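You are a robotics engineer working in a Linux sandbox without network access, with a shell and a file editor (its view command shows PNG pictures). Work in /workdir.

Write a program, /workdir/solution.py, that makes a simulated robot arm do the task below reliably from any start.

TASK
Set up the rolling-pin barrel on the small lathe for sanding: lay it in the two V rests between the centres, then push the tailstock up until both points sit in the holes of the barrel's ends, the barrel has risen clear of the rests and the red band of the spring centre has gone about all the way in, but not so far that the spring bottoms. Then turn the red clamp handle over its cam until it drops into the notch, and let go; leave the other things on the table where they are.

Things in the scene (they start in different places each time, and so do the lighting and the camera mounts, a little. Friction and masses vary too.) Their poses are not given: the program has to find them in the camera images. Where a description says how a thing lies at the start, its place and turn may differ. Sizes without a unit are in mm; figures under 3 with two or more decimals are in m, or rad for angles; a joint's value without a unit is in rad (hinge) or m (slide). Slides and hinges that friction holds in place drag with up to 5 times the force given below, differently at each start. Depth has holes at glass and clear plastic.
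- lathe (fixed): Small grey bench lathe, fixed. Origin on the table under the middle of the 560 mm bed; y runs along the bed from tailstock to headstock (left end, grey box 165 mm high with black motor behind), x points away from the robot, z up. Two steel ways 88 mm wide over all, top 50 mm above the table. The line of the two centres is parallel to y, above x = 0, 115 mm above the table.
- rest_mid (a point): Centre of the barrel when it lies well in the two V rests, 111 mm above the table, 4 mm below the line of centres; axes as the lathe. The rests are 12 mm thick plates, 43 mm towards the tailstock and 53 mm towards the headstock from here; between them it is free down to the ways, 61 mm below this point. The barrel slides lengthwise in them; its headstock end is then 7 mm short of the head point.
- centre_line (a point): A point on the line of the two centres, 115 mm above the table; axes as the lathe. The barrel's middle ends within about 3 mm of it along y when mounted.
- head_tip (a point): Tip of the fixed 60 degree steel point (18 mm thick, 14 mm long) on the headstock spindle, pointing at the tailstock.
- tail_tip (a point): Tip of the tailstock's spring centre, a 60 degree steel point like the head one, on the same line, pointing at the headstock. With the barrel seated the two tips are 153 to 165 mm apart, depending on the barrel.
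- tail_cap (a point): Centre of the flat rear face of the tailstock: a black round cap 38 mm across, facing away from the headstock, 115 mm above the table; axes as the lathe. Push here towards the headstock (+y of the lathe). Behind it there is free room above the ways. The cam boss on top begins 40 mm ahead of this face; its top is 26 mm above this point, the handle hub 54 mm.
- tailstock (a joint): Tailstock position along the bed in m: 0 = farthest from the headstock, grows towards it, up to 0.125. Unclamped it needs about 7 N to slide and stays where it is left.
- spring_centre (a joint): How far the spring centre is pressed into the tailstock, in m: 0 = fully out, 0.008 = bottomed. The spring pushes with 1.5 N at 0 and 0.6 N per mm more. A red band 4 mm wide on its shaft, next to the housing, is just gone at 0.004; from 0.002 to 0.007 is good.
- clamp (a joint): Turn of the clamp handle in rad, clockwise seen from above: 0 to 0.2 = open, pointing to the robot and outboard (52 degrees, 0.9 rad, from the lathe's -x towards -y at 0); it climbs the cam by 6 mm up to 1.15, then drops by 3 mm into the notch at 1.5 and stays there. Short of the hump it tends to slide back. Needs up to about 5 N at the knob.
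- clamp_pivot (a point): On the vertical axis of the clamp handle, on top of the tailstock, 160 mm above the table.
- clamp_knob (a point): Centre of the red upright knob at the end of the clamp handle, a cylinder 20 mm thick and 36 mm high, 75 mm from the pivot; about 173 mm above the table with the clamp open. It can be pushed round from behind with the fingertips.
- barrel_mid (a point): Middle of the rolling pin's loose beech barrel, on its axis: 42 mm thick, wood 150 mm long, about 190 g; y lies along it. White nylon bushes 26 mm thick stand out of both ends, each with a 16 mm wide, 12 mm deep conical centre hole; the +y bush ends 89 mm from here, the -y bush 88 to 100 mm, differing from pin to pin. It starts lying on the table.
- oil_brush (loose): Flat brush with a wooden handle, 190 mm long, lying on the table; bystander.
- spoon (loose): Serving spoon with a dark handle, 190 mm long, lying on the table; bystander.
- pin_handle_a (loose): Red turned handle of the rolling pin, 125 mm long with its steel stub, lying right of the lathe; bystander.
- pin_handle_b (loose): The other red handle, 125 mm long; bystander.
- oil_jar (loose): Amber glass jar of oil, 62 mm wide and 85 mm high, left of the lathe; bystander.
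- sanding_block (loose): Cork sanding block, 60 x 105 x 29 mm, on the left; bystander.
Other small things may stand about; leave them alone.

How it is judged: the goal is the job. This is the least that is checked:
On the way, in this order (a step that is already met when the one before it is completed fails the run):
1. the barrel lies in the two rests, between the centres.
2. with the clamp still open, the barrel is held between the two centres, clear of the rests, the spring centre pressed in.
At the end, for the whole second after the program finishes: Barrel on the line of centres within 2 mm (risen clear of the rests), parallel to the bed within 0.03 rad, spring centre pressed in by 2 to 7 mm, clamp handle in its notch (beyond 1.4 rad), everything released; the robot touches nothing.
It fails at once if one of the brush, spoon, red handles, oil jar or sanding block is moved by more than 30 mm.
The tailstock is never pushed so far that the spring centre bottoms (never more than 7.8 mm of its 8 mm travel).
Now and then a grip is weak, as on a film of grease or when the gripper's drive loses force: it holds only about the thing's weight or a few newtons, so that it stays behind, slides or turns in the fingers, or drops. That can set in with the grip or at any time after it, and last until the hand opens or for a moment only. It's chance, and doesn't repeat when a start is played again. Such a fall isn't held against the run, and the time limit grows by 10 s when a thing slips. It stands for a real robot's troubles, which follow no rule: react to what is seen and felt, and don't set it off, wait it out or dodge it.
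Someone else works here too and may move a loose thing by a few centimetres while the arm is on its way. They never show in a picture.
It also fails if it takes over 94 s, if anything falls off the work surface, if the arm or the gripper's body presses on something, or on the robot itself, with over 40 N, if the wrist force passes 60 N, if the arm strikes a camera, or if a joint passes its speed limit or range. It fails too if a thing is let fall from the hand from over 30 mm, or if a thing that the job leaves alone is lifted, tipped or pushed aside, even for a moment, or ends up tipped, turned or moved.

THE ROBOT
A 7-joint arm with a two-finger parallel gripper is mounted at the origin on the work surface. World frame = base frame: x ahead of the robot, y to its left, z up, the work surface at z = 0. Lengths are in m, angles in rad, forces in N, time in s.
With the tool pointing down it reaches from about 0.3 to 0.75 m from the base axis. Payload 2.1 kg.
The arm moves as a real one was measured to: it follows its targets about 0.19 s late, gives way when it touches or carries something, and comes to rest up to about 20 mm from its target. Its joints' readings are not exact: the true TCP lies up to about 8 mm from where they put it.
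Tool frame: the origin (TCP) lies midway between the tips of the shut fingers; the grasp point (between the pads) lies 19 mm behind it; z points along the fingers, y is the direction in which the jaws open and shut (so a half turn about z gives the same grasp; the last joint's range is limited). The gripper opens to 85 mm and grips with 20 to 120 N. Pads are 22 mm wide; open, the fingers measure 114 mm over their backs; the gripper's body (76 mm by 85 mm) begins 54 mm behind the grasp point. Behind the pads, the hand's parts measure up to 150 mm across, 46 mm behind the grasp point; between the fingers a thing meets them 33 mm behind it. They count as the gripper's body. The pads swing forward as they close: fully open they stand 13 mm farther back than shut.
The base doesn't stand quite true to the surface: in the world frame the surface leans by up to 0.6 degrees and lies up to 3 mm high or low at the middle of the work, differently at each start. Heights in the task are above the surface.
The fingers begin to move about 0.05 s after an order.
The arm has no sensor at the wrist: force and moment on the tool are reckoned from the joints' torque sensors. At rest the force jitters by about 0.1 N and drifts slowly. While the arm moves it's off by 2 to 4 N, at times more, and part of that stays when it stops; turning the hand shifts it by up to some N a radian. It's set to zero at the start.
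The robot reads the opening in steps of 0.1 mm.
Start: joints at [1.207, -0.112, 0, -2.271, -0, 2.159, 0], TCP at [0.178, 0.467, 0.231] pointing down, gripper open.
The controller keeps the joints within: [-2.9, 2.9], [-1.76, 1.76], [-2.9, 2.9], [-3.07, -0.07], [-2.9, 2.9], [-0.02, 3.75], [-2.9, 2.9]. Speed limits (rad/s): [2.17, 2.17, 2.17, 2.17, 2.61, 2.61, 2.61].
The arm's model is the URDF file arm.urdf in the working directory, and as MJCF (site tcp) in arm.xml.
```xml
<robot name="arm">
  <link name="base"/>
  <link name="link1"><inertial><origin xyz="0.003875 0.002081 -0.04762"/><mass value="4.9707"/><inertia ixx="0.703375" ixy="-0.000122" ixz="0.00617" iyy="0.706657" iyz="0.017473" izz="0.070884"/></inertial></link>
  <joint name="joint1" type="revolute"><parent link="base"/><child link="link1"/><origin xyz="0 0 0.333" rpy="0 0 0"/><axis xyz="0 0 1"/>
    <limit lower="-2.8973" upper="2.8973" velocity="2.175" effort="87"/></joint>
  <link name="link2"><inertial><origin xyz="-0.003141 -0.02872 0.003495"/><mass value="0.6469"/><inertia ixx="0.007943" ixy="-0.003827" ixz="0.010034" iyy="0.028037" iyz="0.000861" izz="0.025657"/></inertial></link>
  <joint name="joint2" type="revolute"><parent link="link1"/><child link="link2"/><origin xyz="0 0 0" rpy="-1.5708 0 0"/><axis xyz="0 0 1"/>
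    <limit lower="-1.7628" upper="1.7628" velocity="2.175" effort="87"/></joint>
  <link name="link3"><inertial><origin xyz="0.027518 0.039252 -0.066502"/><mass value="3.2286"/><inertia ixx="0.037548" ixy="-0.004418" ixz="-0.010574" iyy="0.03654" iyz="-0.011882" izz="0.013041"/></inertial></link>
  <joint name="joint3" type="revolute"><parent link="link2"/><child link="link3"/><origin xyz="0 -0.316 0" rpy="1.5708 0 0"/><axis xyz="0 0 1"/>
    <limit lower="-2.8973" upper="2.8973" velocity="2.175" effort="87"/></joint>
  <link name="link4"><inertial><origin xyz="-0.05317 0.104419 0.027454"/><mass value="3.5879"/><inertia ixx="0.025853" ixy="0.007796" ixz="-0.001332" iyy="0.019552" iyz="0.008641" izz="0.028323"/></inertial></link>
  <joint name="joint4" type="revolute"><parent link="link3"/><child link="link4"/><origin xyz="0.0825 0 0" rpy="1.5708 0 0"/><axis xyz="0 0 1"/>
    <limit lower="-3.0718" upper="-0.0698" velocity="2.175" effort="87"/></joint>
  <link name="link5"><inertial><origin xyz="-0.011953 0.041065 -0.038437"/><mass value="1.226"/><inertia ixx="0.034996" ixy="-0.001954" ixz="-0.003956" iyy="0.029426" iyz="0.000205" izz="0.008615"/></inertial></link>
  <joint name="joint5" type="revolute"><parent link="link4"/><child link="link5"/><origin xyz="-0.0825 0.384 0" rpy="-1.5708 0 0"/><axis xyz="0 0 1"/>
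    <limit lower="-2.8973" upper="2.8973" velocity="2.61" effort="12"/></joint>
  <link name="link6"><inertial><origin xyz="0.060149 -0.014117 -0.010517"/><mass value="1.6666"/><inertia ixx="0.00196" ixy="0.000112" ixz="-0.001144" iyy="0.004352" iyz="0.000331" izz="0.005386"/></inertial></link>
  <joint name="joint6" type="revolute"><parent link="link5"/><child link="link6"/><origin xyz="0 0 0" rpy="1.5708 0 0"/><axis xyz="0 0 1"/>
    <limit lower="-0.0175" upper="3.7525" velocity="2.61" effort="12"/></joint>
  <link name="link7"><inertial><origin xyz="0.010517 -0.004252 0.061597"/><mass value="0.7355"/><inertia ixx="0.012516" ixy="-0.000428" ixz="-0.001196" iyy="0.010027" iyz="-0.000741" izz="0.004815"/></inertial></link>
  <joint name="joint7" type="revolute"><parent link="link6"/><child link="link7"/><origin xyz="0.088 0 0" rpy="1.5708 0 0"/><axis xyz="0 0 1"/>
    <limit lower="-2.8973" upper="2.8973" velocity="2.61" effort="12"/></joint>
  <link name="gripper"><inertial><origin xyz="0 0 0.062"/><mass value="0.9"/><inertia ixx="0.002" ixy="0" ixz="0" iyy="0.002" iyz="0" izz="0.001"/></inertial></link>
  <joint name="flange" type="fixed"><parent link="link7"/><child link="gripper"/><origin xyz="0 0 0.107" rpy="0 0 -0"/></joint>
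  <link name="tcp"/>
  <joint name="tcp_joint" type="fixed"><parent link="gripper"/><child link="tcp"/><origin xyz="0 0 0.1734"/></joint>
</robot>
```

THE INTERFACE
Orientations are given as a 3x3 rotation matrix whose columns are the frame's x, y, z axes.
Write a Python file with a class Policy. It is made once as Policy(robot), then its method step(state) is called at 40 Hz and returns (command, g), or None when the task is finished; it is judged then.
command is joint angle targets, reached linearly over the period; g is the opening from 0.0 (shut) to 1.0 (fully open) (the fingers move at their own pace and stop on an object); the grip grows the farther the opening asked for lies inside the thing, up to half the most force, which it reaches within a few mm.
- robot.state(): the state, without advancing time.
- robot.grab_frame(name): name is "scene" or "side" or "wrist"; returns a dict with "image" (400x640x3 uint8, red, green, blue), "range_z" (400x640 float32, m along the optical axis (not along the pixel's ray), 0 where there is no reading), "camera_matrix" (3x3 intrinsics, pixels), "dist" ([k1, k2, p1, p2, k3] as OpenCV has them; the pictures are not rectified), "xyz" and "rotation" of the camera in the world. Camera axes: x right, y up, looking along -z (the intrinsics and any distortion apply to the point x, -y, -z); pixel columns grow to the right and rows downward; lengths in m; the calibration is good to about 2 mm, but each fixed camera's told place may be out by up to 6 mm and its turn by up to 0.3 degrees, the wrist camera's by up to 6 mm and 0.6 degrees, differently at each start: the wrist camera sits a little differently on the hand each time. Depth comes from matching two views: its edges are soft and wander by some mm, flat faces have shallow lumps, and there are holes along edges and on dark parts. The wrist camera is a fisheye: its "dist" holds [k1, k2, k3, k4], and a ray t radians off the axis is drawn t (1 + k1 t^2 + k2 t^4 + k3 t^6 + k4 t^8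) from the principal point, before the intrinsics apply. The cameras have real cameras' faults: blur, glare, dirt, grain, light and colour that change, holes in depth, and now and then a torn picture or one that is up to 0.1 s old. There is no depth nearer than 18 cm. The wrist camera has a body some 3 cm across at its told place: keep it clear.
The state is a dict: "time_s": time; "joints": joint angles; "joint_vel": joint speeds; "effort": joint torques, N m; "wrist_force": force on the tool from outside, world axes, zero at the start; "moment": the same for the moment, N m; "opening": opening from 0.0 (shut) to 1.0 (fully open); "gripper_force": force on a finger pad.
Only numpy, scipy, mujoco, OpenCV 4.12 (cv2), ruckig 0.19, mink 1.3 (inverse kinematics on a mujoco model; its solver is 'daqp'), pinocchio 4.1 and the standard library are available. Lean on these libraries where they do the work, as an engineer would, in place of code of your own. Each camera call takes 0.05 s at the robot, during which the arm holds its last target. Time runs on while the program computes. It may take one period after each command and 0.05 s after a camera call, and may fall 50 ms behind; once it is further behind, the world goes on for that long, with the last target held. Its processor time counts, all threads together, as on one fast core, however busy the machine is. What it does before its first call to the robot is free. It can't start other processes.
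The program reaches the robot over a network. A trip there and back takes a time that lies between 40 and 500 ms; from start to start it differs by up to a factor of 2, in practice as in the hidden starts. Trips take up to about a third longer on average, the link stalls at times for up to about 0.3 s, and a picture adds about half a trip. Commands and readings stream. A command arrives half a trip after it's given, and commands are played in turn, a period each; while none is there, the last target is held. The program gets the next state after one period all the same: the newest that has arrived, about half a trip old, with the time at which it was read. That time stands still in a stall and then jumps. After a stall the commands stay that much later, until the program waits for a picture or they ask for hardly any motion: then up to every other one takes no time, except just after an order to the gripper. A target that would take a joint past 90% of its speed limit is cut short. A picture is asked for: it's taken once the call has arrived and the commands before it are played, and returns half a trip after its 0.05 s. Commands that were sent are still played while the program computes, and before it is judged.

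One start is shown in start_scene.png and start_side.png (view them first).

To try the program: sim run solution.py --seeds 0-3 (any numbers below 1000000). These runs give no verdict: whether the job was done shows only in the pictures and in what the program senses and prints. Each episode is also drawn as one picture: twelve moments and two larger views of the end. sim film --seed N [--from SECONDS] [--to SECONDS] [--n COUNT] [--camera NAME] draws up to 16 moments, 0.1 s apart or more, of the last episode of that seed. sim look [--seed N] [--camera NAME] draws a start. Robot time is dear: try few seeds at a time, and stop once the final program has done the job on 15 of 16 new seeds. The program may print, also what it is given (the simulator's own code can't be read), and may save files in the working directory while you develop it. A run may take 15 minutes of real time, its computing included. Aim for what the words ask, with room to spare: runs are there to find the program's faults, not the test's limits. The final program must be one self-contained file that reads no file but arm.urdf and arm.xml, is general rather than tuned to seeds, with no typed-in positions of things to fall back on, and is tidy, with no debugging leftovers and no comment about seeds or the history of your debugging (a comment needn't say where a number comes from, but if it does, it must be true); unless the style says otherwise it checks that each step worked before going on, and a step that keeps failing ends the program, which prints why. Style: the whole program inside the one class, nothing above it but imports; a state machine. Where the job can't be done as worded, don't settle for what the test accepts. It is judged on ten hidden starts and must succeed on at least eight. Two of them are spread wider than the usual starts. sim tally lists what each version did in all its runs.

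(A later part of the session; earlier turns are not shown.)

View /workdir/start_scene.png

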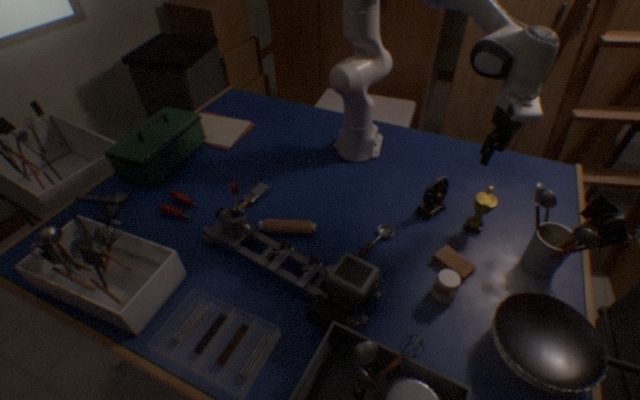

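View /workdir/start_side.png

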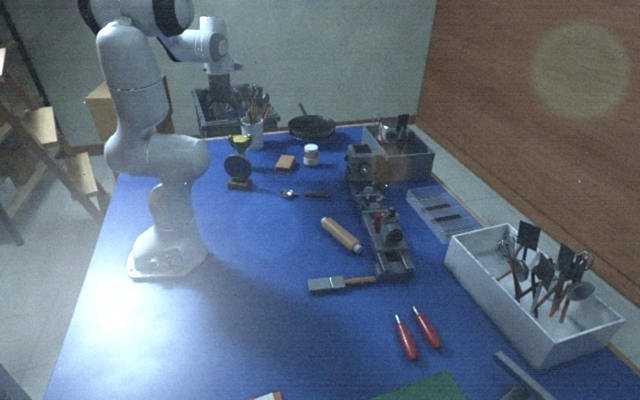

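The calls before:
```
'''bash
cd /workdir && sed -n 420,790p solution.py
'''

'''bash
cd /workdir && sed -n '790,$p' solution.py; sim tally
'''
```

```text
        """Compression of the spring centre with the barrel seated; negative while short of it."""
        span = self.HEAD_END + np.median(self.tail_ends) - 2 * self.HOLE_DEPTH
        return pivot + self.TAIL_TIP - (self.HEAD_TIP - span)

    def on_lathe(self, sightings):
        """The barrel's middle in the lathe frame, and its angle to the bed."""
        return (np.median([self.to_lathe(mid) for mid, _ in sightings], axis=0),
                np.median([np.linalg.norm(np.cross(axis, self.bed_axis())) for _, axis in sightings]))

    @staticmethod
    def lies_well(mid, skew):
        return abs(mid[0]) < 0.004 and -0.026 < mid[1] < 0.026 and abs(mid[2] - 0.113) < 0.006 and skew < 0.07

    def camera_end_is_head(self, pose):
        return self.rotation_of(pose)[:, 0] @ self.barrel[1] < 0

    def lay_place(self, shift, pose):
        """Where along the bed to lay a barrel held `shift` off centre so that the fingers miss
        both rests and the barrel the head point; None if there is no such place."""
        hand = shift if self.camera_end_is_head(pose) else -shift
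        place = np.clip(self.LAY_AT, -0.021 - hand, 0.030 - hand)
        return place if -0.014 <= place <= 0 else None

    def lay_pose(self, shift, pitch, height):
        """Hand pose that holds the barrel level over the rests, short bush to the headstock."""
        pose = self.over_lathe([0, self.lay_place(shift, self.grip[0]), height],
                               yaw=-np.pi / 2 if self.camera_end_is_head(self.grip[0]) else np.pi / 2)
        rotation = self.rotation_of(pose) @ Rotation.from_euler("y", -pitch).as_matrix()
        return self.pose_of(pose[:3] - rotation @ [shift, 0, -self.GRIP_DEPTH], rotation, pose[3])

    def push_pose(self, edge, stance):
        """Hand pose with the fingertips' front edge at `edge`."""
        upright = self.over_lathe([0, 0, 0], yaw=-np.pi / 2)
        rotation = self.rotation_of(upright) @ Rotation.from_euler("YX", [-stance[0], stance[1]]).as_matrix()
        return self.pose_of(edge - rotation @ self.PUSHING_EDGE, rotation, upright[3])

    def choose_stance(self, edge):
        """Lean back to clear the knob, and towards the robot as far as reach and clutter demand."""
        for stance in self.PUSH_STANCES:
            poses = [self.push_pose(edge + [0, 0, up], stance) for up in (0, 0.09)]
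            if all(self.reachable(pose) and self.hand_is_clear(self.clutter, pose, 0, 0.025) for pose in poses):
                break
        return stance

    def plan_grasp(self, view):
        """The plainest grasp across the barrel that keeps hand and camera clear of other things."""
        mid, axis = self.barrel
        points = self.without_barrel(view["points"])
        points = np.vstack([self.thin(points[points[:, 2] > 0.006], 0.004), self.tall_things])
        points = points[np.linalg.norm(points[:, :2] - mid[:2], axis=1) < 0.22]
        azimuth = np.arctan2(mid[1], mid[0])
        options = []
        for sign in (-1, 1):
            x = sign * axis
            y = np.cross([0, 0, -1], x)
            y /= np.linalg.norm(y)
            square = np.column_stack([x, y, np.cross(x, y)])
            for roll in (0, 0.15, -0.15, 0.3, -0.3, 0.45, -0.45):
                rotation = square @ Rotation.from_euler("x", roll).as_matrix()
                for shift in (0, 0.014, -0.014, 0.025, -0.025, 0.035, -0.035):
                    tcp = mid + rotation @ [-shift, 0, self.GRIP_DEPTH - 0.02 * abs(roll)]
                    pose = self.pose_of(tcp, rotation, azimuth)
                    if abs(pose[3] - azimuth) > 2.7 or self.lay_place(1.15 * shift, pose) is None:
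                        continue
                    turning = abs(pose[3] - self.reference()[3]) + 0.5 * abs(pose[3] - self.lathe[2] - sign * np.pi / 2)
                    for width, margin in itertools.product((0.085, 0.07, 0.058), (0.014, 0.008, 0.003)):
                        cost = (0.5 * turning + 14 * abs(roll) + 100 * abs(shift) + 60 * (self.STROKE - width)
                                + 0.025 / margin)
                        options.append((cost, pose, width, margin))
        for _, pose, width, margin in sorted(options, key=lambda option: option[0]):
            if self.hand_is_clear(points, pose, width, margin) and self.reachable(pose, elbow=-0.5):
                return pose, width
        return None

    def hand_is_clear(self, points, pose, width, margin):
        """Whether the hand, coming down along its fingers to `pose`, stays off the points."""
        x, y, z = ((points - pose[:3]) @ self.rotation_of(pose)).T
        fingers = (abs(x) < 0.012 + margin) & (abs(y) < width / 2 + 0.014 + margin) & (z < margin / 2)
        knuckles = (abs(x) < 0.02 + margin) & (abs(y) < 0.075 + margin) & (z < margin - 0.045)
        body = (np.hypot(x, y) < 0.045 + margin) & (z < margin - 0.073)
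        wrist = (np.hypot(x, y) < 0.06 + margin) & (z < margin - 0.17)
        camera = (abs(x + 0.075) < 0.035 + margin) & (abs(y - 0.011) < 0.025 + margin) & (z < margin - 0.12)
        return np.count_nonzero(fingers | knuckles | body | wrist | camera) < 3

    def highest_near(self, spot, radius):
        near = np.linalg.norm(self.tall_things[:, :2] - spot[:2], axis=1) < radius
        return self.tall_things[near, 2].max(initial=0.0)

    # ------------------------------------------------------------------ motion

    def fk(self, joints):
        self.data.qpos[:] = joints
        mujoco.mj_kinematics(self.model, self.data)
        return self.data.site("tcp").xpos.copy(), self.data.site("tcp").xmat.reshape(3, 3).copy()

    def solve_ik(self, pose, joints, rounds):
        self.ik.update(joints)
        self.tcp_task.set_target(mink.SE3.from_rotation_and_translation(
            mink.SO3.from_matrix(self.rotation_of(pose)), pose[:3] + [0, 0, self.floor]))
        for _ in range(rounds):
            change = mink.solve_ik(self.ik, [self.tcp_task, self.elbow_task], 1.0, "daqp",
                                   damping=1e-4, limits=self.limits)
            self.ik.integrate_inplace(change / max(1.0, abs(change).max() / 0.4), 1.0)
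        return self.ik.q.copy()

    def reachable(self, pose, elbow=-0.9):
        azimuth = np.arctan2(pose[1], pose[0])
        joints = self.solve_ik(pose, np.array([azimuth, 0.4, 0, -1.9, 0, 2.3, np.clip(azimuth - pose[3], -2.8, 2.8)]), 10)
        return joints[3] < elbow and np.linalg.norm(self.tcp_task.compute_error(self.ik)) < 0.005

    def rotation_of(self, pose):
        return (Rotation.from_rotvec([pose[4], pose[5], 0]) * Rotation.from_euler("z", pose[3])).as_matrix() @ self.DOWN

    def pose_of(self, position, rotation, near_yaw):
        tilt = self.turn_between([0, 0, -1], rotation[:, 2])
        x = tilt.inv().apply(rotation[:, 0])
        yaw = near_yaw + (np.arctan2(x[1], x[0]) - near_yaw + np.pi) % (2 * np.pi) - np.pi
        return np.r_[position, yaw, tilt.as_rotvec()[:2]]

    @staticmethod
    def turn_between(a, b):
        """The shortest rotation that takes unit vector a to unit vector b."""
        return Rotation.from_quat(np.r_[np.cross(a, b), 1 + np.dot(a, b)])

    def pose(self):
        position, rotation = self.fk(self.state["joints"] + self.JOINT_OFFSETS)
        return self.pose_of(position - [0, 0, self.floor], rotation, self.reference()[3])

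    def pushing_edge(self):
        pose = self.pose()
        return pose[:3] + self.rotation_of(pose) @ self.PUSHING_EDGE

    def reference(self):
        return np.array(self.path.current_position)

    def restart_path(self, pose):
        self.path.current_position = pose.tolist()
        self.path.current_velocity = self.path.current_acceleration = [0.0] * 6
        self.recent.extend([pose] * self.recent.maxlen)
        self.aim(pose, 0.1)

    def aim(self, pose, speed):
        here = self.reference()
        turn = pose[3] - here[3]
        swing = np.arctan2(pose[1], pose[0]) - np.arctan2(here[1], here[0])
        last_joint_share = min(1.0, (abs(turn) + 0.01) / (abs(turn - swing) + 0.01))
        self.path.target_position = pose.tolist()
        self.path.max_velocity = [speed] * 3 + [1.6 * last_joint_share, 0.9, 0.9]

    @staticmethod
    def distance(difference):
        """Size of a pose difference, turns counted at a lever of 0.1 m."""
        return np.linalg.norm(difference * np.array([1, 1, 1, 0.1, 0.1, 0.1]), axis=-1)

    def servo(self):
        """Advance the reference one period and return the joint targets that make the arm follow.

        The link's delay varies, so the error is taken against the nearest recent reference.
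        """
        self.planner.update(self.path, self.path_out)
        self.path_out.pass_to_input(self.path)
        self.recent.append(self.reference())
        if not self.stale:
            errors = np.array(self.recent)[:-4] - self.pose()
            error = self.trim_axes @ errors[np.argmin(self.distance(errors))]
            most = np.array([0.008, 0.008, 0.008, 0.04, 0.06, 0.06])
            self.trim += np.clip(error, -most, most) * self.TRIM_RATE * self.PERIOD
            self.trim = np.clip(self.trim, -2 * most, 2 * most)
        joints = self.solve_ik(self.reference() + self.trim, self.joints, 2)
        change, self.joints = joints - self.joints, joints
        planned = change / self.PERIOD if any(self.path.current_velocity) else 0
        speeding_up = 0.6 * (planned - self.joint_speed) / self.PERIOD
        self.joint_speed += speeding_up * self.PERIOD
        self.sliding = np.clip(self.sliding + np.clip(change / 0.0015, -0.35, 0.35), -1, 1)

        flange = self.ik.get_frame_jacobian("gripper", "body")
        tcp = self.fk(joints)[1] @ self.ik.get_frame_jacobian("tcp", "site")[:3]
        give = np.linalg.inv(self.JOINT_SPRINGS + flange.T @ self.FLANGE_SPRINGS @ flange)
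        damping = self.JOINT_DAMPERS + flange.T @ self.FLANGE_DAMPERS @ flange
        self.yielding = tcp @ give @ tcp.T
        inertia = self.ik.get_inertia_matrix()
        torque = (self.JOINT_BIAS + self.JOINT_FRICTION * self.sliding + tcp.T @ self.load
                  + 0.7 * (damping @ self.joint_speed + inertia @ speeding_up))
        return joints + give @ torque - self.JOINT_OFFSETS

    def move(self, pose, speed=0.4, within=0.003, limit=22.0, carrying=False, along=None):
        """Go straight to `pose`. False if the force changed by `limit` or the barrel was lost."""
        self.aim(pose, speed)
        free_force, free_trim, waited = self.state["wrist_force"].copy(), self.trim.copy(), 0.0
        while self.distance(self.pose() - pose) > within and waited < 2.0:
            yield
            force = self.state["wrist_force"] - free_force
            if (np.linalg.norm(force) if along is None else force @ along) > limit:
                self.trim = free_trim
                self.restart_path(self.pose())
                return False
            if carrying and not self.holding():
                return False
            if self.distance(self.reference() - pose) < 1e-4:
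                waited += self.PERIOD
        return True

    def press(self, pose_at, progress, length, limit, braking=1.5, known_lead=0.0, contact=0.0):
        """Push something along a path until `progress()` reaches `length`, then back off.

        A target advances along the path, ever more slowly. The arm is soft, so under load the
        target runs far ahead; most of that lead is ordered as a force, which keeps the hand on
        the path. A lead known to be needed is built up quickly while the thing is still at
        `contact`. Returns the farthest progress and the lead it took.
        """
        self.trim_axes = np.zeros((6, 6))
        target = followed = lead = overdue = 0.0
        for _ in range(int(12 / self.PERIOD)):
            reached = progress()
            if length - reached < 0.0003 or overdue > 5 or np.linalg.norm(self.state["wrist_force"]) > limit:
                break
            lead = target - reached
            speed = np.clip(braking * (length - reached), self.CREEP, 0.045)
            if lead < 0.85 * known_lead - 0.005 and reached < contact + 0.0005:
                speed = max(speed, 0.045 if lead > 0.02 else 0.025)
            elif speed <= self.CREEP:
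                overdue += self.PERIOD
            if not self.stale:
                target += speed * self.PERIOD
            followed += 0.2 * max(reached - followed, 0)
            way = min(target, followed + 0.012, length)
            tangent = (pose_at(way + 0.001) - pose_at(way))[:3] / 0.001
            self.restart_path(pose_at(way))
            self.load = tangent * (target - way) / (tangent @ self.yielding @ tangent)
            yield
        farthest = progress()
        self.aim(pose_at(farthest - 0.016), 0.1)
        for _ in range(int(2 / self.PERIOD)):
            self.load *= 0.75
            farthest = max(farthest, progress())
            if progress() < farthest - 0.008:
                break
            yield
        self.load, self.trim_axes = np.zeros(3), np.eye(6)
        return farthest, lead

    def rise(self):
        """Go straight up until the fingers are above everything near."""
        pose = np.array(self.path.target_position)
        pose[2] = max(pose[2] + 0.02, self.TRAVEL_HEIGHT)
        safe = max(self.highest_near(pose, 0.08), self.pose()[2] + 0.03)
        yield from self.move(pose, 0.3, within=max(0.01, pose[2] - safe))

    def travel(self, pose, within):
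        """Go to `pose`, crossing at a safe height."""
        here = self.reference()
        route = [pose]
        if np.linalg.norm(here[:2] - pose[:2]) > 0.02:
            safe = max(self.highest_near(spot, 0.1) for spot in np.linspace(here, pose, 8)) + 0.02
            if pose[2] < safe - 0.015:
                route.insert(0, np.r_[pose[:2], safe, pose[3:]])
            if here[2] < safe - 0.015:
                route.insert(0, np.r_[here[:2], safe, here[3:]])
        for waypoint in route:
            if not (yield from self.move(waypoint, within=within if waypoint is pose else 0.025)):
                raise RuntimeError("the arm bumped into something")

    def set_fingers(self, opening):
        """Order an opening and wait until the fingers have stopped."""
        self.opening, self.load = opening, np.zeros(3)
        self.trim_axes = np.zeros((6, 6))
        seen = collections.deque([self.state["opening"]], maxlen=4)
        start = seen[0]
        for _ in range(int(2 / self.PERIOD)):
            yield
            if not self.stale:
                seen.append(self.state["opening"])
            if abs(seen[-1] - start) > 0.05 and np.ptp(seen) < 0.004:
                break
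        self.trim_axes = np.eye(6)

    def holding(self):
        return 0.033 < self.state["opening"] * self.STROKE < 0.05

    # ------------------------------------------------------------------ cameras

    def look_when_still(self, count):
        self.trim_axes = np.zeros((6, 6))
        for _ in range(int(1 / self.PERIOD)):
            if abs(self.state["joint_vel"]).max() < 0.02:
                break
            yield
        self.trim_axes = np.eye(6)
        return [self.look() for _ in range(count)]

    def look(self, name="wrist"):
        """Take a picture and turn its depth into points, with the table levelled at z = 0."""
        for _ in range(3):
            view = dict(self.robot.grab_frame(name))
            depth = view["range_z"]
            if np.count_nonzero(depth) > 0.2 * depth.size:
                break
        if name not in self.rays:
            self.rays[name] = self.pixel_rays(view)
        centre = view["xyz"]
        if name == "wrist":
            state = self.robot.state()
            told_tcp, told_rotation = self.fk(state["joints"])
            centre, rotation = self.fk(state["joints"] + self.JOINT_OFFSETS)
            view["in_hand"] = mount = dict(view, xyz=told_rotation.T @ (view["xyz"] - told_tcp),
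                                           rotation=told_rotation.T @ view["rotation"])
            if state["opening"] > 0.995 and not self.tries["grasp"]:
                self.calibrate_camera(mount)
            mount["xyz"] = mount["xyz"] + self.camera_shift
            view.update(xyz=centre + rotation @ mount["xyz"], rotation=rotation @ mount["rotation"])

        blurred = cv2.blur(depth, (3, 3))
        smooth = (cv2.erode(depth, None) > 0) & (abs(cv2.Laplacian(blurred, cv2.CV_32F)) < 0.012 * depth)
        local = self.rays[name] * depth[..., None]
        normal, on_table = self.fit_table(local[::4, ::4][smooth[::4, ::4]] @ view["rotation"].T + view["xyz"])
        level = self.turn_between(normal, [0, 0, 1]).as_matrix()
        if name != "wrist":
            centre = on_table
        floor = (centre + level @ (on_table - centre))[2]
        view.update(xyz=centre + level @ (view["xyz"] - centre) - [0, 0, floor], rotation=level @ view["rotation"])
        if name == "wrist":
            self.floor = floor
        grid = local @ view["rotation"].T.astype(np.float32) + view["xyz"].astype(np.float32)
        view.update(grid=grid, smooth=smooth, points=grid[::2, ::2][smooth[::2, ::2]])
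        return view

    @staticmethod
    def pixel_rays(view):
        """Each pixel's ray in the camera frame, scaled to unit depth."""
        rows, columns = view["range_z"].shape
        pixels = np.dstack(np.meshgrid(np.arange(columns), np.arange(rows))).reshape(-1, 1, 2).astype(float)
        undistort = cv2.fisheye.undistortPoints if len(view["dist"]) == 4 else cv2.undistortPoints
        flat = undistort(pixels, view["camera_matrix"], np.asarray(view["dist"])).reshape(rows, columns, 2)
        return np.dstack([flat[..., 0], -flat[..., 1], -np.ones((rows, columns))]).astype(np.float32)

    @staticmethod
    def project(view, points):
        """Pixels of points in a picture of the wrist camera."""
        local = (np.reshape(points, (1, -1, 3)) - view["xyz"]) @ view["rotation"] * [1, -1, -1]
        pixels = cv2.fisheye.projectPoints(local, np.zeros(3), np.zeros(3), view["camera_matrix"],
                                           np.asarray(view["dist"]))[0]
        return pixels.reshape(*np.shape(points)[:-1], 2)

    @staticmethod
    def fit_table(points):
        """Normal of the table and a point on it."""
        points = points[(abs(points[:, 2]) < 0.03) & (np.hypot(points[:, 0], points[:, 1]) < 0.9)]
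        if len(points) < 100:
            raise RuntimeError("a camera does not see the table")
        terms = np.c_[points[:, :2], np.ones(len(points))]
        plane = np.array([0, 0, np.median(points[:, 2])])
        for band in (0.01, 0.005, 0.003, 0.002):
            flat = abs(terms @ plane - points[:, 2]) < band
            plane = np.linalg.lstsq(terms[flat], points[flat, 2], rcond=None)[0]
        normal = np.array([-plane[0], -plane[1], 1])
        return normal / np.linalg.norm(normal), points[flat].mean(axis=0, dtype=float)

    def calibrate_camera(self, mount):
        """Find the wrist camera's true place on the hand from the outline of the open fingertips.

        The fingers are too near for depth, so they show as holes with sharp top and right edges.
        """
        def edge(hole_share):
            contrast = np.convolve(hole_share, [-0.25] * 4 + [0.25] * 4, "valid")
            return np.argmax(contrast) + 3.5 if contrast.max() > 0.75 else np.nan

        hole = mount["range_z"] == 0
        corners = np.full((2, 2), np.nan)
        for corner, (u, v) in zip(corners, self.project(mount, self.OPEN_TIP_CORNERS).astype(int)):
            row = v - 18 + edge(1 - hole[v - 18:v + 19, u - 30:u - 12].mean(axis=1))
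            if np.isfinite(row):
```

```text
            if np.isfinite(row):
                corner[:] = u - 18 + edge(hole[int(row) + 1:int(row) + 4, u - 18:u + 19].mean(axis=0)), row
        self.corner_sightings.append(corners)
        seen = np.ma.median(np.ma.masked_invalid(self.corner_sightings), axis=0)

        def misfit(shift):
            off = self.project(mount, self.OPEN_TIP_CORNERS - shift / 1000) - seen
            return np.r_[off.filled(0).ravel(), shift / 3]

        shift = least_squares(misfit, np.zeros(3)).x / 1000
        if self.lathe is not None:
            self.lathe[:2] += (self.rotation_of(self.over_lathe([0, 0, 0])) @ (shift - self.camera_shift))[:2]
        self.camera_shift = shift

    @staticmethod
    def thin(points, cell):
        return points[Policy.one_per_cell(points, cell)]

    @staticmethod
    def one_per_cell(points, cell):
        keys = np.floor(points / cell).astype(np.int64) @ np.array([1, 1 << 16, 1 << 32])
        return np.unique(keys, return_index=True)[1]

    # ------------------------------------------------------------------ seeing the lathe

    def to_lathe(self, points, lathe=None):
        x, y, yaw = (self.lathe if lathe is None else lathe)[:3]
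        return (points - np.array([x, y, 0])) @ Rotation.from_euler("z", yaw).as_matrix()

    def from_lathe(self, point):
        return Rotation.from_euler("z", self.lathe[2]).apply(point) + [*self.lathe[:2], 0]

    def bed_axis(self):
        return np.array([-np.sin(self.lathe[2]), np.cos(self.lathe[2]), 0])

    @staticmethod
    def box_distance(x, y, z, box):
        a, b, c = (np.maximum(box[2 * i] - w, w - box[2 * i + 1]) + box[6] for i, w in enumerate((x, y, z)))
        outside = np.sqrt(np.maximum(a, 0) ** 2 + np.maximum(b, 0) ** 2 + np.maximum(c, 0) ** 2)
        return outside + np.minimum(np.maximum(np.maximum(a, b), c), 0) - box[6]

    @staticmethod
    def cylinder_distance(radial, along, cylinder):
        a, b = radial - cylinder[2], np.maximum(cylinder[0] - along, along - cylinder[1])
        return np.sqrt(np.maximum(a, 0) ** 2 + np.maximum(b, 0) ** 2) + np.minimum(np.maximum(a, b), 0)

    def parts_distance(self, points, boxes, shafts, posts=()):
        x, y, z = abs(points[:, 0]), points[:, 1], points[:, 2]
        off_centres, off_pivot = np.hypot(x, z - self.CENTRE_HEIGHT), np.hypot(x, y)
        return np.min([self.box_distance(x, y, z, box) for box in boxes]
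                      + [self.cylinder_distance(off_centres, y, shaft) for shaft in shafts]
                      + [self.cylinder_distance(off_pivot, z, post) for post in posts], axis=0)

    def tailstock_distance(self, local, pivot):
        return self.parts_distance(local - [0, pivot, 0], self.TAIL_BOXES, self.TAIL_SHAFTS, self.TAIL_POSTS)

    def lathe_distance(self, points, lathe):
        local = self.to_lathe(points, lathe)
        return np.minimum(self.parts_distance(local, self.BED_BOXES, self.BED_SHAFTS),
                          self.tailstock_distance(local, lathe[3]))

    def lathe_plans(self):
        """Spectra of the lathe's plan at each yaw, for the layers ways, headstock and table."""
        offsets = fft.fftfreq(self.MAP_SIZE) * self.MAP_SIZE * self.MAP_CELL
        u, v = np.meshgrid(offsets, offsets, indexing="ij")
        plans = {}
        for yaw in np.arange(-0.9, 0.9, 0.03):
            x, y = u * np.cos(yaw) + v * np.sin(yaw), v * np.cos(yaw) - u * np.sin(yaw)
            ways = (abs(abs(x) - 0.033) < 0.011) & (y > -0.31) & (y < 0.133)
            head = (abs(x) < 0.044) & (abs(y - 0.181) < 0.046)
            flanks = (abs(abs(x) - 0.06) < 0.008) & (y > -0.26) & (y < 0.1)
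            plan = np.array([1.0 * ways - flanks, head, -1.0 * (ways | head)]) / (ways.sum() + head.sum())
            plans[yaw] = fft.rfft2(plan.astype(np.float32)).conj()
        return plans

    def match_lathe(self, points):
        """Slide and turn the lathe's plan over a height map of the table."""
        corner = np.array([0, -self.MAP_SIZE * self.MAP_CELL / 2])
        cells = np.floor((points[:, :2] - corner) / self.MAP_CELL).astype(int)
        inside = ((cells >= 0) & (cells < self.MAP_SIZE)).all(axis=1) & (points[:, 2] < 0.2)
        height = np.full((self.MAP_SIZE, self.MAP_SIZE), -1, np.float32)
        np.maximum.at(height, tuple(cells[inside].T), points[inside, 2])
        layers = fft.rfft2(np.float32([abs(height - 0.055) < 0.012, abs(height - 0.165) < 0.008, abs(height) < 0.02]))
        best, lathe = 0.2, None
        for yaw, plan in self.plans.items():
            score = fft.irfft2((layers * plan).sum(axis=0))
            place = np.unravel_index(np.argmax(score), score.shape)
            if score[place] > best:
                best, lathe = score[place], np.r_[corner + (np.array(place) + 0.5) * self.MAP_CELL, yaw, 0]
        return lathe

    def fit_lathe(self, views):
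        """Refine the lathe's pose and the tailstock's place. False if the fit is poor."""
        points = np.vstack([view["points"] for view in views])
        local = self.to_lathe(points)
        near = (abs(local[:, 0]) < 0.065) & (abs(local[:, 1] + 0.03) < 0.3) & (abs(local[:, 2] - 0.103) < 0.07)
        near &= (local[:, 2] < 0.1425) | (local[:, 1] > 0.1)  # not the clamp handle, which moves
        points, local = points[near], local[near]
        upper = self.thin(local[local[:, 2] > 0.07], 0.006)
        lathe = self.lathe.copy()
        lathe[3] = max(np.arange(-0.23, -0.06, 0.003),
                       key=lambda pivot: np.count_nonzero(abs(self.tailstock_distance(upper, pivot)) < 0.003))
        for band, scale, most in ((0.012, 0.003, 1500), (0.003, 0.001, 8000)):
            close = points[abs(self.lathe_distance(points, lathe)) < band]
            if len(close) < 500:
                return False
            sample = self.random.permutation(close)[:most]
            lathe = least_squares(lambda guess: self.lathe_distance(sample, guess), lathe, loss="cauchy",
                                  f_scale=scale, x_scale=[1, 1, 5, 1], xtol=2e-5, max_nfev=12).x
        on_tailstock = abs(self.tailstock_distance(self.to_lathe(close, lathe), lathe[3])) < 0.002
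        if len(close) < 0.5 * len(points) or on_tailstock.sum() < 100:
            return False
        self.lathe = lathe
        return True

    def handle_turn(self, views):
        """Turn of the clamp handle, from its rod and knob; None if they are not seen."""
        local = self.to_lathe(np.vstack([view["grid"][view["smooth"] & (view["grid"][..., 2] > 0.153)]
                                         for view in views])) - [0, self.lathe[3], 0]
        reach = np.hypot(local[:, 0], local[:, 1])
        x, y, z = local[(reach > 0.028) & (reach < 0.09) & (local[:, 2] < 0.205)].T
        if len(x) < 30:
            return None

        def misfit(guess):
            angle, height = self.HANDLE_ZERO - guess[0], z - guess[1]
            out, across = x * np.cos(angle) + y * np.sin(angle), y * np.cos(angle) - x * np.sin(angle)
            rod = np.hypot(across, height - 0.157 - 0.075 * out) - 0.0045
            knob = self.cylinder_distance(np.hypot(out - self.KNOB_ARM, across), height, (0.155, 0.191, self.KNOB_RADIUS))
            return np.minimum(rod, knob)

        rough = self.HANDLE_ZERO - np.median(np.arctan2(y, x) % (2 * np.pi))
        return least_squares(misfit, [rough, 0.002], loss="cauchy", f_scale=0.001, x_scale=[15, 1]).x[0]

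    # ------------------------------------------------------------------ seeing the barrel

    @staticmethod
    def around_axis(points, mid, axis):
        """Distance of points from a line, and their place along it."""
        along = (points - mid) @ axis
        return np.sqrt(np.maximum(((points - mid) ** 2).sum(axis=-1) - along ** 2, 0)), along

    def without_barrel(self, points):
        radial, along = self.around_axis(points, *self.barrel)
        return points[(radial > self.WOOD_RADIUS + 0.007) | (abs(along) > 0.11)]

    def find_barrel(self, view, near=None):
        """Middle and axis of the barrel, however it lies, or None.

        Stepping one radius inward from every surface point gathers the barrel's on a line.
        """
        grid = view["grid"]
        wanted = (cv2.erode(view["smooth"].astype(np.uint8), None) > 0) & (grid[..., 2] > 0.012) & (grid[..., 2] < 0.2)
        if near is None:
            wanted &= abs(np.hypot(grid[..., 0], grid[..., 1]) - 0.52) < 0.33
        else:
            wanted &= np.hypot(grid[..., 0] - near[0], grid[..., 1] - near[1]) < 0.16
        v, u = np.nonzero(wanted[2:-2, 2:-2])
        keep = self.one_per_cell(grid[v + 2, u + 2], 0.003)
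        v, u = v[keep] + 2, u[keep] + 2
        keep = self.lathe_distance(grid[v, u], self.lathe) > 0.004
        v, u = v[keep], u[keep]
        if len(v) < 100:
            return None
        soft = cv2.blur(grid, (3, 3))
        points = soft[v, u].astype(float)
        inward = np.cross(soft[v, u + 2] - soft[v, u - 2], soft[v + 2, u] - soft[v - 2, u])
        cores = points + self.WOOD_RADIUS * inward / (np.linalg.norm(inward, axis=1, keepdims=True) + 1e-12)
        crowd = cKDTree(cores).query_ball_point(cores, 0.005, return_length=True)
        cores = cores[np.argsort(-crowd)[:1500]]

        for _ in range(3):
            a, b = cores[self.random.integers(len(cores), size=(2, 1500))]
            length = np.linalg.norm(a - b, axis=1)
            lines = [((a[i] + b[i]) / 2, (a[i] - b[i]) / length[i])
                     for i in np.nonzero(abs(length - 0.1) < 0.05)[0][:120]]
            if not lines:
                return None
            members = [(radial < 0.004) & (abs(along) < 0.09)
                       for radial, along in (self.around_axis(cores, *line) for line in lines)]
            best = np.argmax(np.sum(members, axis=1))
            barrel = self.fit_barrel(points, *lines[best])
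            if barrel is not None:
                return barrel
            cores = cores[~members[best]]
        return None

    def fit_barrel(self, points, mid, axis):
        """Refine a guess at the barrel's wood; None if the points there are not such a cylinder."""
        across = np.linalg.svd([axis])[2][1:]

        def line(change):
            turned = axis + change[2:4] @ across
            return mid + change[:2] @ across, turned / np.linalg.norm(turned)

        def misfit(change, near):
            return self.around_axis(near, *line(change))[0] - self.WOOD_RADIUS - change[4:].sum()

        radial, along = self.around_axis(points, mid, axis)
        near = points[(radial < self.WOOD_RADIUS + 0.006) & (abs(along) < 0.07)]
        if len(near) < 100:
            return None
        free, fixed = (least_squares(misfit, np.zeros(count), loss="cauchy", f_scale=0.001, max_nfev=20,
                                     x_scale=[0.005, 0.005, 0.07, 0.07, 0.005][:count], args=(near,))
                       for count in (5, 4))
        if abs(free.x[4]) > 0.004 or np.median(abs(fixed.fun)) > 0.0012:
            return None
        mid, axis = line(fixed.x)
        radial, along = self.around_axis(points, mid, axis)
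        along = np.sort(along[abs(radial - self.WOOD_RADIUS) < 0.002])
        runs = np.split(along, np.nonzero(np.diff(along) > 0.012)[0] + 1)
        low, high = np.percentile(max(runs, key=len), [1, 99])
        mid = mid + axis * (low + high) / 2
        return (mid, axis) if 0.1 < high - low < 0.165 and mid[2] > 0.014 else None

    def measure_ends(self, views):
        """Find the barrel's exact middle, which bush is the short one and how long the other is."""
        mid, axis = self.barrel
        wood, bush = np.median([[[self.rim_place(view, mid, sign * axis, radius, span) for sign in (1, -1)]
                                 for radius, span in ((self.WOOD_RADIUS, (0.065, 0.085)),
                                                      (self.BUSH_RADIUS, (0.081, 0.109)))]
                                for view in views], axis=0)
        off_middle = (wood[0] - wood[1]) / 2
        ends = bush - [off_middle, -off_middle]
        self.barrel = mid + axis * off_middle, axis if ends[0] < ends[1] else -axis
        if mid[2] < 0.03 or not self.tail_ends:
            self.tail_ends.append(np.clip(bush.sum() - self.HEAD_END, 0.088, 0.100))

    def rim_place(self, view, mid, outward, radius, span):
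        """How far from `mid` a cylinder of the barrel ends: roughly by depth, then by colour."""
        up = view["xyz"] - mid
        up -= outward * (up @ outward)
        up /= np.linalg.norm(up)
        angles = np.linspace(-0.8, 0.8, 17)
        arc = radius * (np.outer(np.cos(angles), up) + np.outer(np.sin(angles), np.cross(up, outward)))
        along = np.arange(*span, 0.0002)
        rims = mid + along[:, None, None] * outward + arc
        pixels = self.project(view, rims).astype(np.float32)
        depth = cv2.remap(view["range_z"], pixels, None, cv2.INTER_NEAREST)
        behind = depth + (rims - view["xyz"]) @ view["rotation"][:, 2]
        drop = 0.004 if radius == self.WOOD_RADIUS else 0.012
        solid = np.where(depth > 0, np.sign(drop - behind), 0).mean(axis=1)
        total = np.cumsum(solid)
        past_gap = np.maximum.accumulate(np.maximum.accumulate(total) - total) > 10
        rough = along[np.argmax(total[~past_gap])]
        colour = cv2.remap(view["image"].astype(np.float32), pixels, None, cv2.INTER_LINEAR).mean(axis=1)
        change = np.linalg.norm(np.gradient(cv2.GaussianBlur(colour, (1, 0), 0, sigmaY=3), axis=0), axis=1)
        change[abs(along - rough) > 0.0015] = 0
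        return along[np.argmax(change)] if change.max() > 0.8 else rough

    def barrel_in_place(self, view):
        """Whether the depth still shows the barrel's crest where it was measured."""
        mid, axis = self.barrel
        up = np.cross(axis, np.cross(view["xyz"] - mid, axis))
        crest = mid + np.outer(np.linspace(-0.055, 0.055, 45), axis) + up * self.WOOD_RADIUS / np.linalg.norm(up)
        depth = cv2.remap(view["range_z"], np.float32([self.project(view, crest)]), None, cv2.INTER_NEAREST)[0]
        behind = (depth + (crest - view["xyz"]) @ view["rotation"][:, 2])[depth > 0]
        return len(behind) < 5 or np.median(abs(behind)) < 0.005

    def barrel_in_hand(self, view):
        """The held barrel's shift along the hand's x, sinking along its z, and pitch; or None.

        The barrel is too near for depth: the rays along the right edge of its hole graze it.
        """
        mount = view["in_hand"]
        hole = cv2.morphologyEx((view["range_z"] == 0).astype(np.uint8), cv2.MORPH_OPEN, np.ones((3, 61)))
        column = int(self.project(mount, np.array([[-0.05, 0, -self.GRIP_DEPTH]]))[0, 0])
        top = 222 - np.argmin(np.r_[hole[222:2:-1, column], 0])
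        if top > 190:
            return None
        rows = np.arange(top + 1, 222, 2)
        edge = column + np.argmin(hole[rows, column:], axis=1)
        rays = np.vstack([self.rays["wrist"][rows, edge], self.rays["wrist"][top, column]]) @ mount["rotation"].T
        samples = mount["xyz"] + np.arange(0.06, 0.18, 0.002)[:, None, None] * rays
        end = self.HEAD_END if self.camera_end_is_head(self.grip[0]) else np.median(self.tail_ends)

        def misfit(guess):
            shift, sunk, pitch = guess
            radial, along = self.around_axis(samples, np.array([shift, 0, sunk - self.GRIP_DEPTH]),
                                             np.array([-np.cos(pitch), 0, np.sin(pitch)]))
            gaps = np.minimum(self.cylinder_distance(radial, along, (-0.1, self.WOOD_END, self.WOOD_RADIUS)),
                              self.cylinder_distance(radial, along, (0, end, self.BUSH_RADIUS))).min(axis=0)
            return np.r_[gaps[:-1], 5 * min(gaps[-1], 0), 0.15 * sunk]

        rough = min(np.arange(-0.06, 0.06, 0.003), key=lambda shift: np.minimum(abs(misfit([shift, 0, 0])), 0.006).sum())
        fit = least_squares(lambda change: misfit(change + [rough, 0, 0]), np.zeros(3), loss="cauchy",
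                            f_scale=0.001, x_scale=[0.003, 0.003, 0.04], max_nfev=20)
        return fit.x + [rough, 0, 0] if np.median(abs(fit.fun)) < 0.001 else None
version 1, dev/cap0.py: 2 runs, on seeds 0-1; peak wrist force 0 N, highest fall 0 mm, largest shift of a thing to be left alone 0 mm
version 2, dev/cap1.py: 2 runs, on seeds 0-1; peak wrist force 3 N, highest fall 0 mm, largest shift of a thing to be left alone 0 mm
version 3, dev/run.py: 2 runs, on seeds 0-1; peak wrist force 18 N, highest fall 0 mm, largest shift of a thing to be left alone 0 mm
version 4, dev/run.py: 2 runs, on seeds 1-2; peak wrist force 19 N, highest fall 0 mm, largest shift of a thing to be left alone 0 mm
version 5, dev/run.py: 3 runs, on seeds 2-4; peak wrist force 16 N, highest fall 0 mm, largest shift of a thing to be left alone 0 mm
version 6, dev/run.py: 4 runs, on seeds 5-6,10-11; peak wrist force 47 N, highest fall 0 mm, largest shift of a thing to be left alone 0 mm
version 7, dev/run.py: 4 runs, on seeds 11-14; peak wrist force 16 N, highest fall 0 mm, largest shift of a thing to be left alone 0 mm
version 8, dev/run_0.45.py: 1 runs, on seeds 15; peak wrist force 16 N, highest fall 29 mm, largest shift of a thing to be left alone 0 mm
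version 9, dev/run_2.0.py: 1 runs, on seeds 16; peak wrist force 16 N, highest fall 142 mm, largest shift of a thing to be left alone 0 mm
version 10, dev/run_2.9.py: 1 runs, on seeds 17; peak wrist force 16 N, highest fall 102 mm, largest shift of a thing to be left alone 0 mm
version 11, dev/run_3.8.py: 1 runs, on seeds 18; peak wrist force 16 N, highest fall 18 mm, largest shift of a thing to be left alone 0 mm
version 12, dev/run_0.py: 4 runs, on seeds 19-22; peak wrist force 16 N, highest fall 16 mm, largest shift of a thing to be left alone 0 mm
The program as it stands hasn't run.
```

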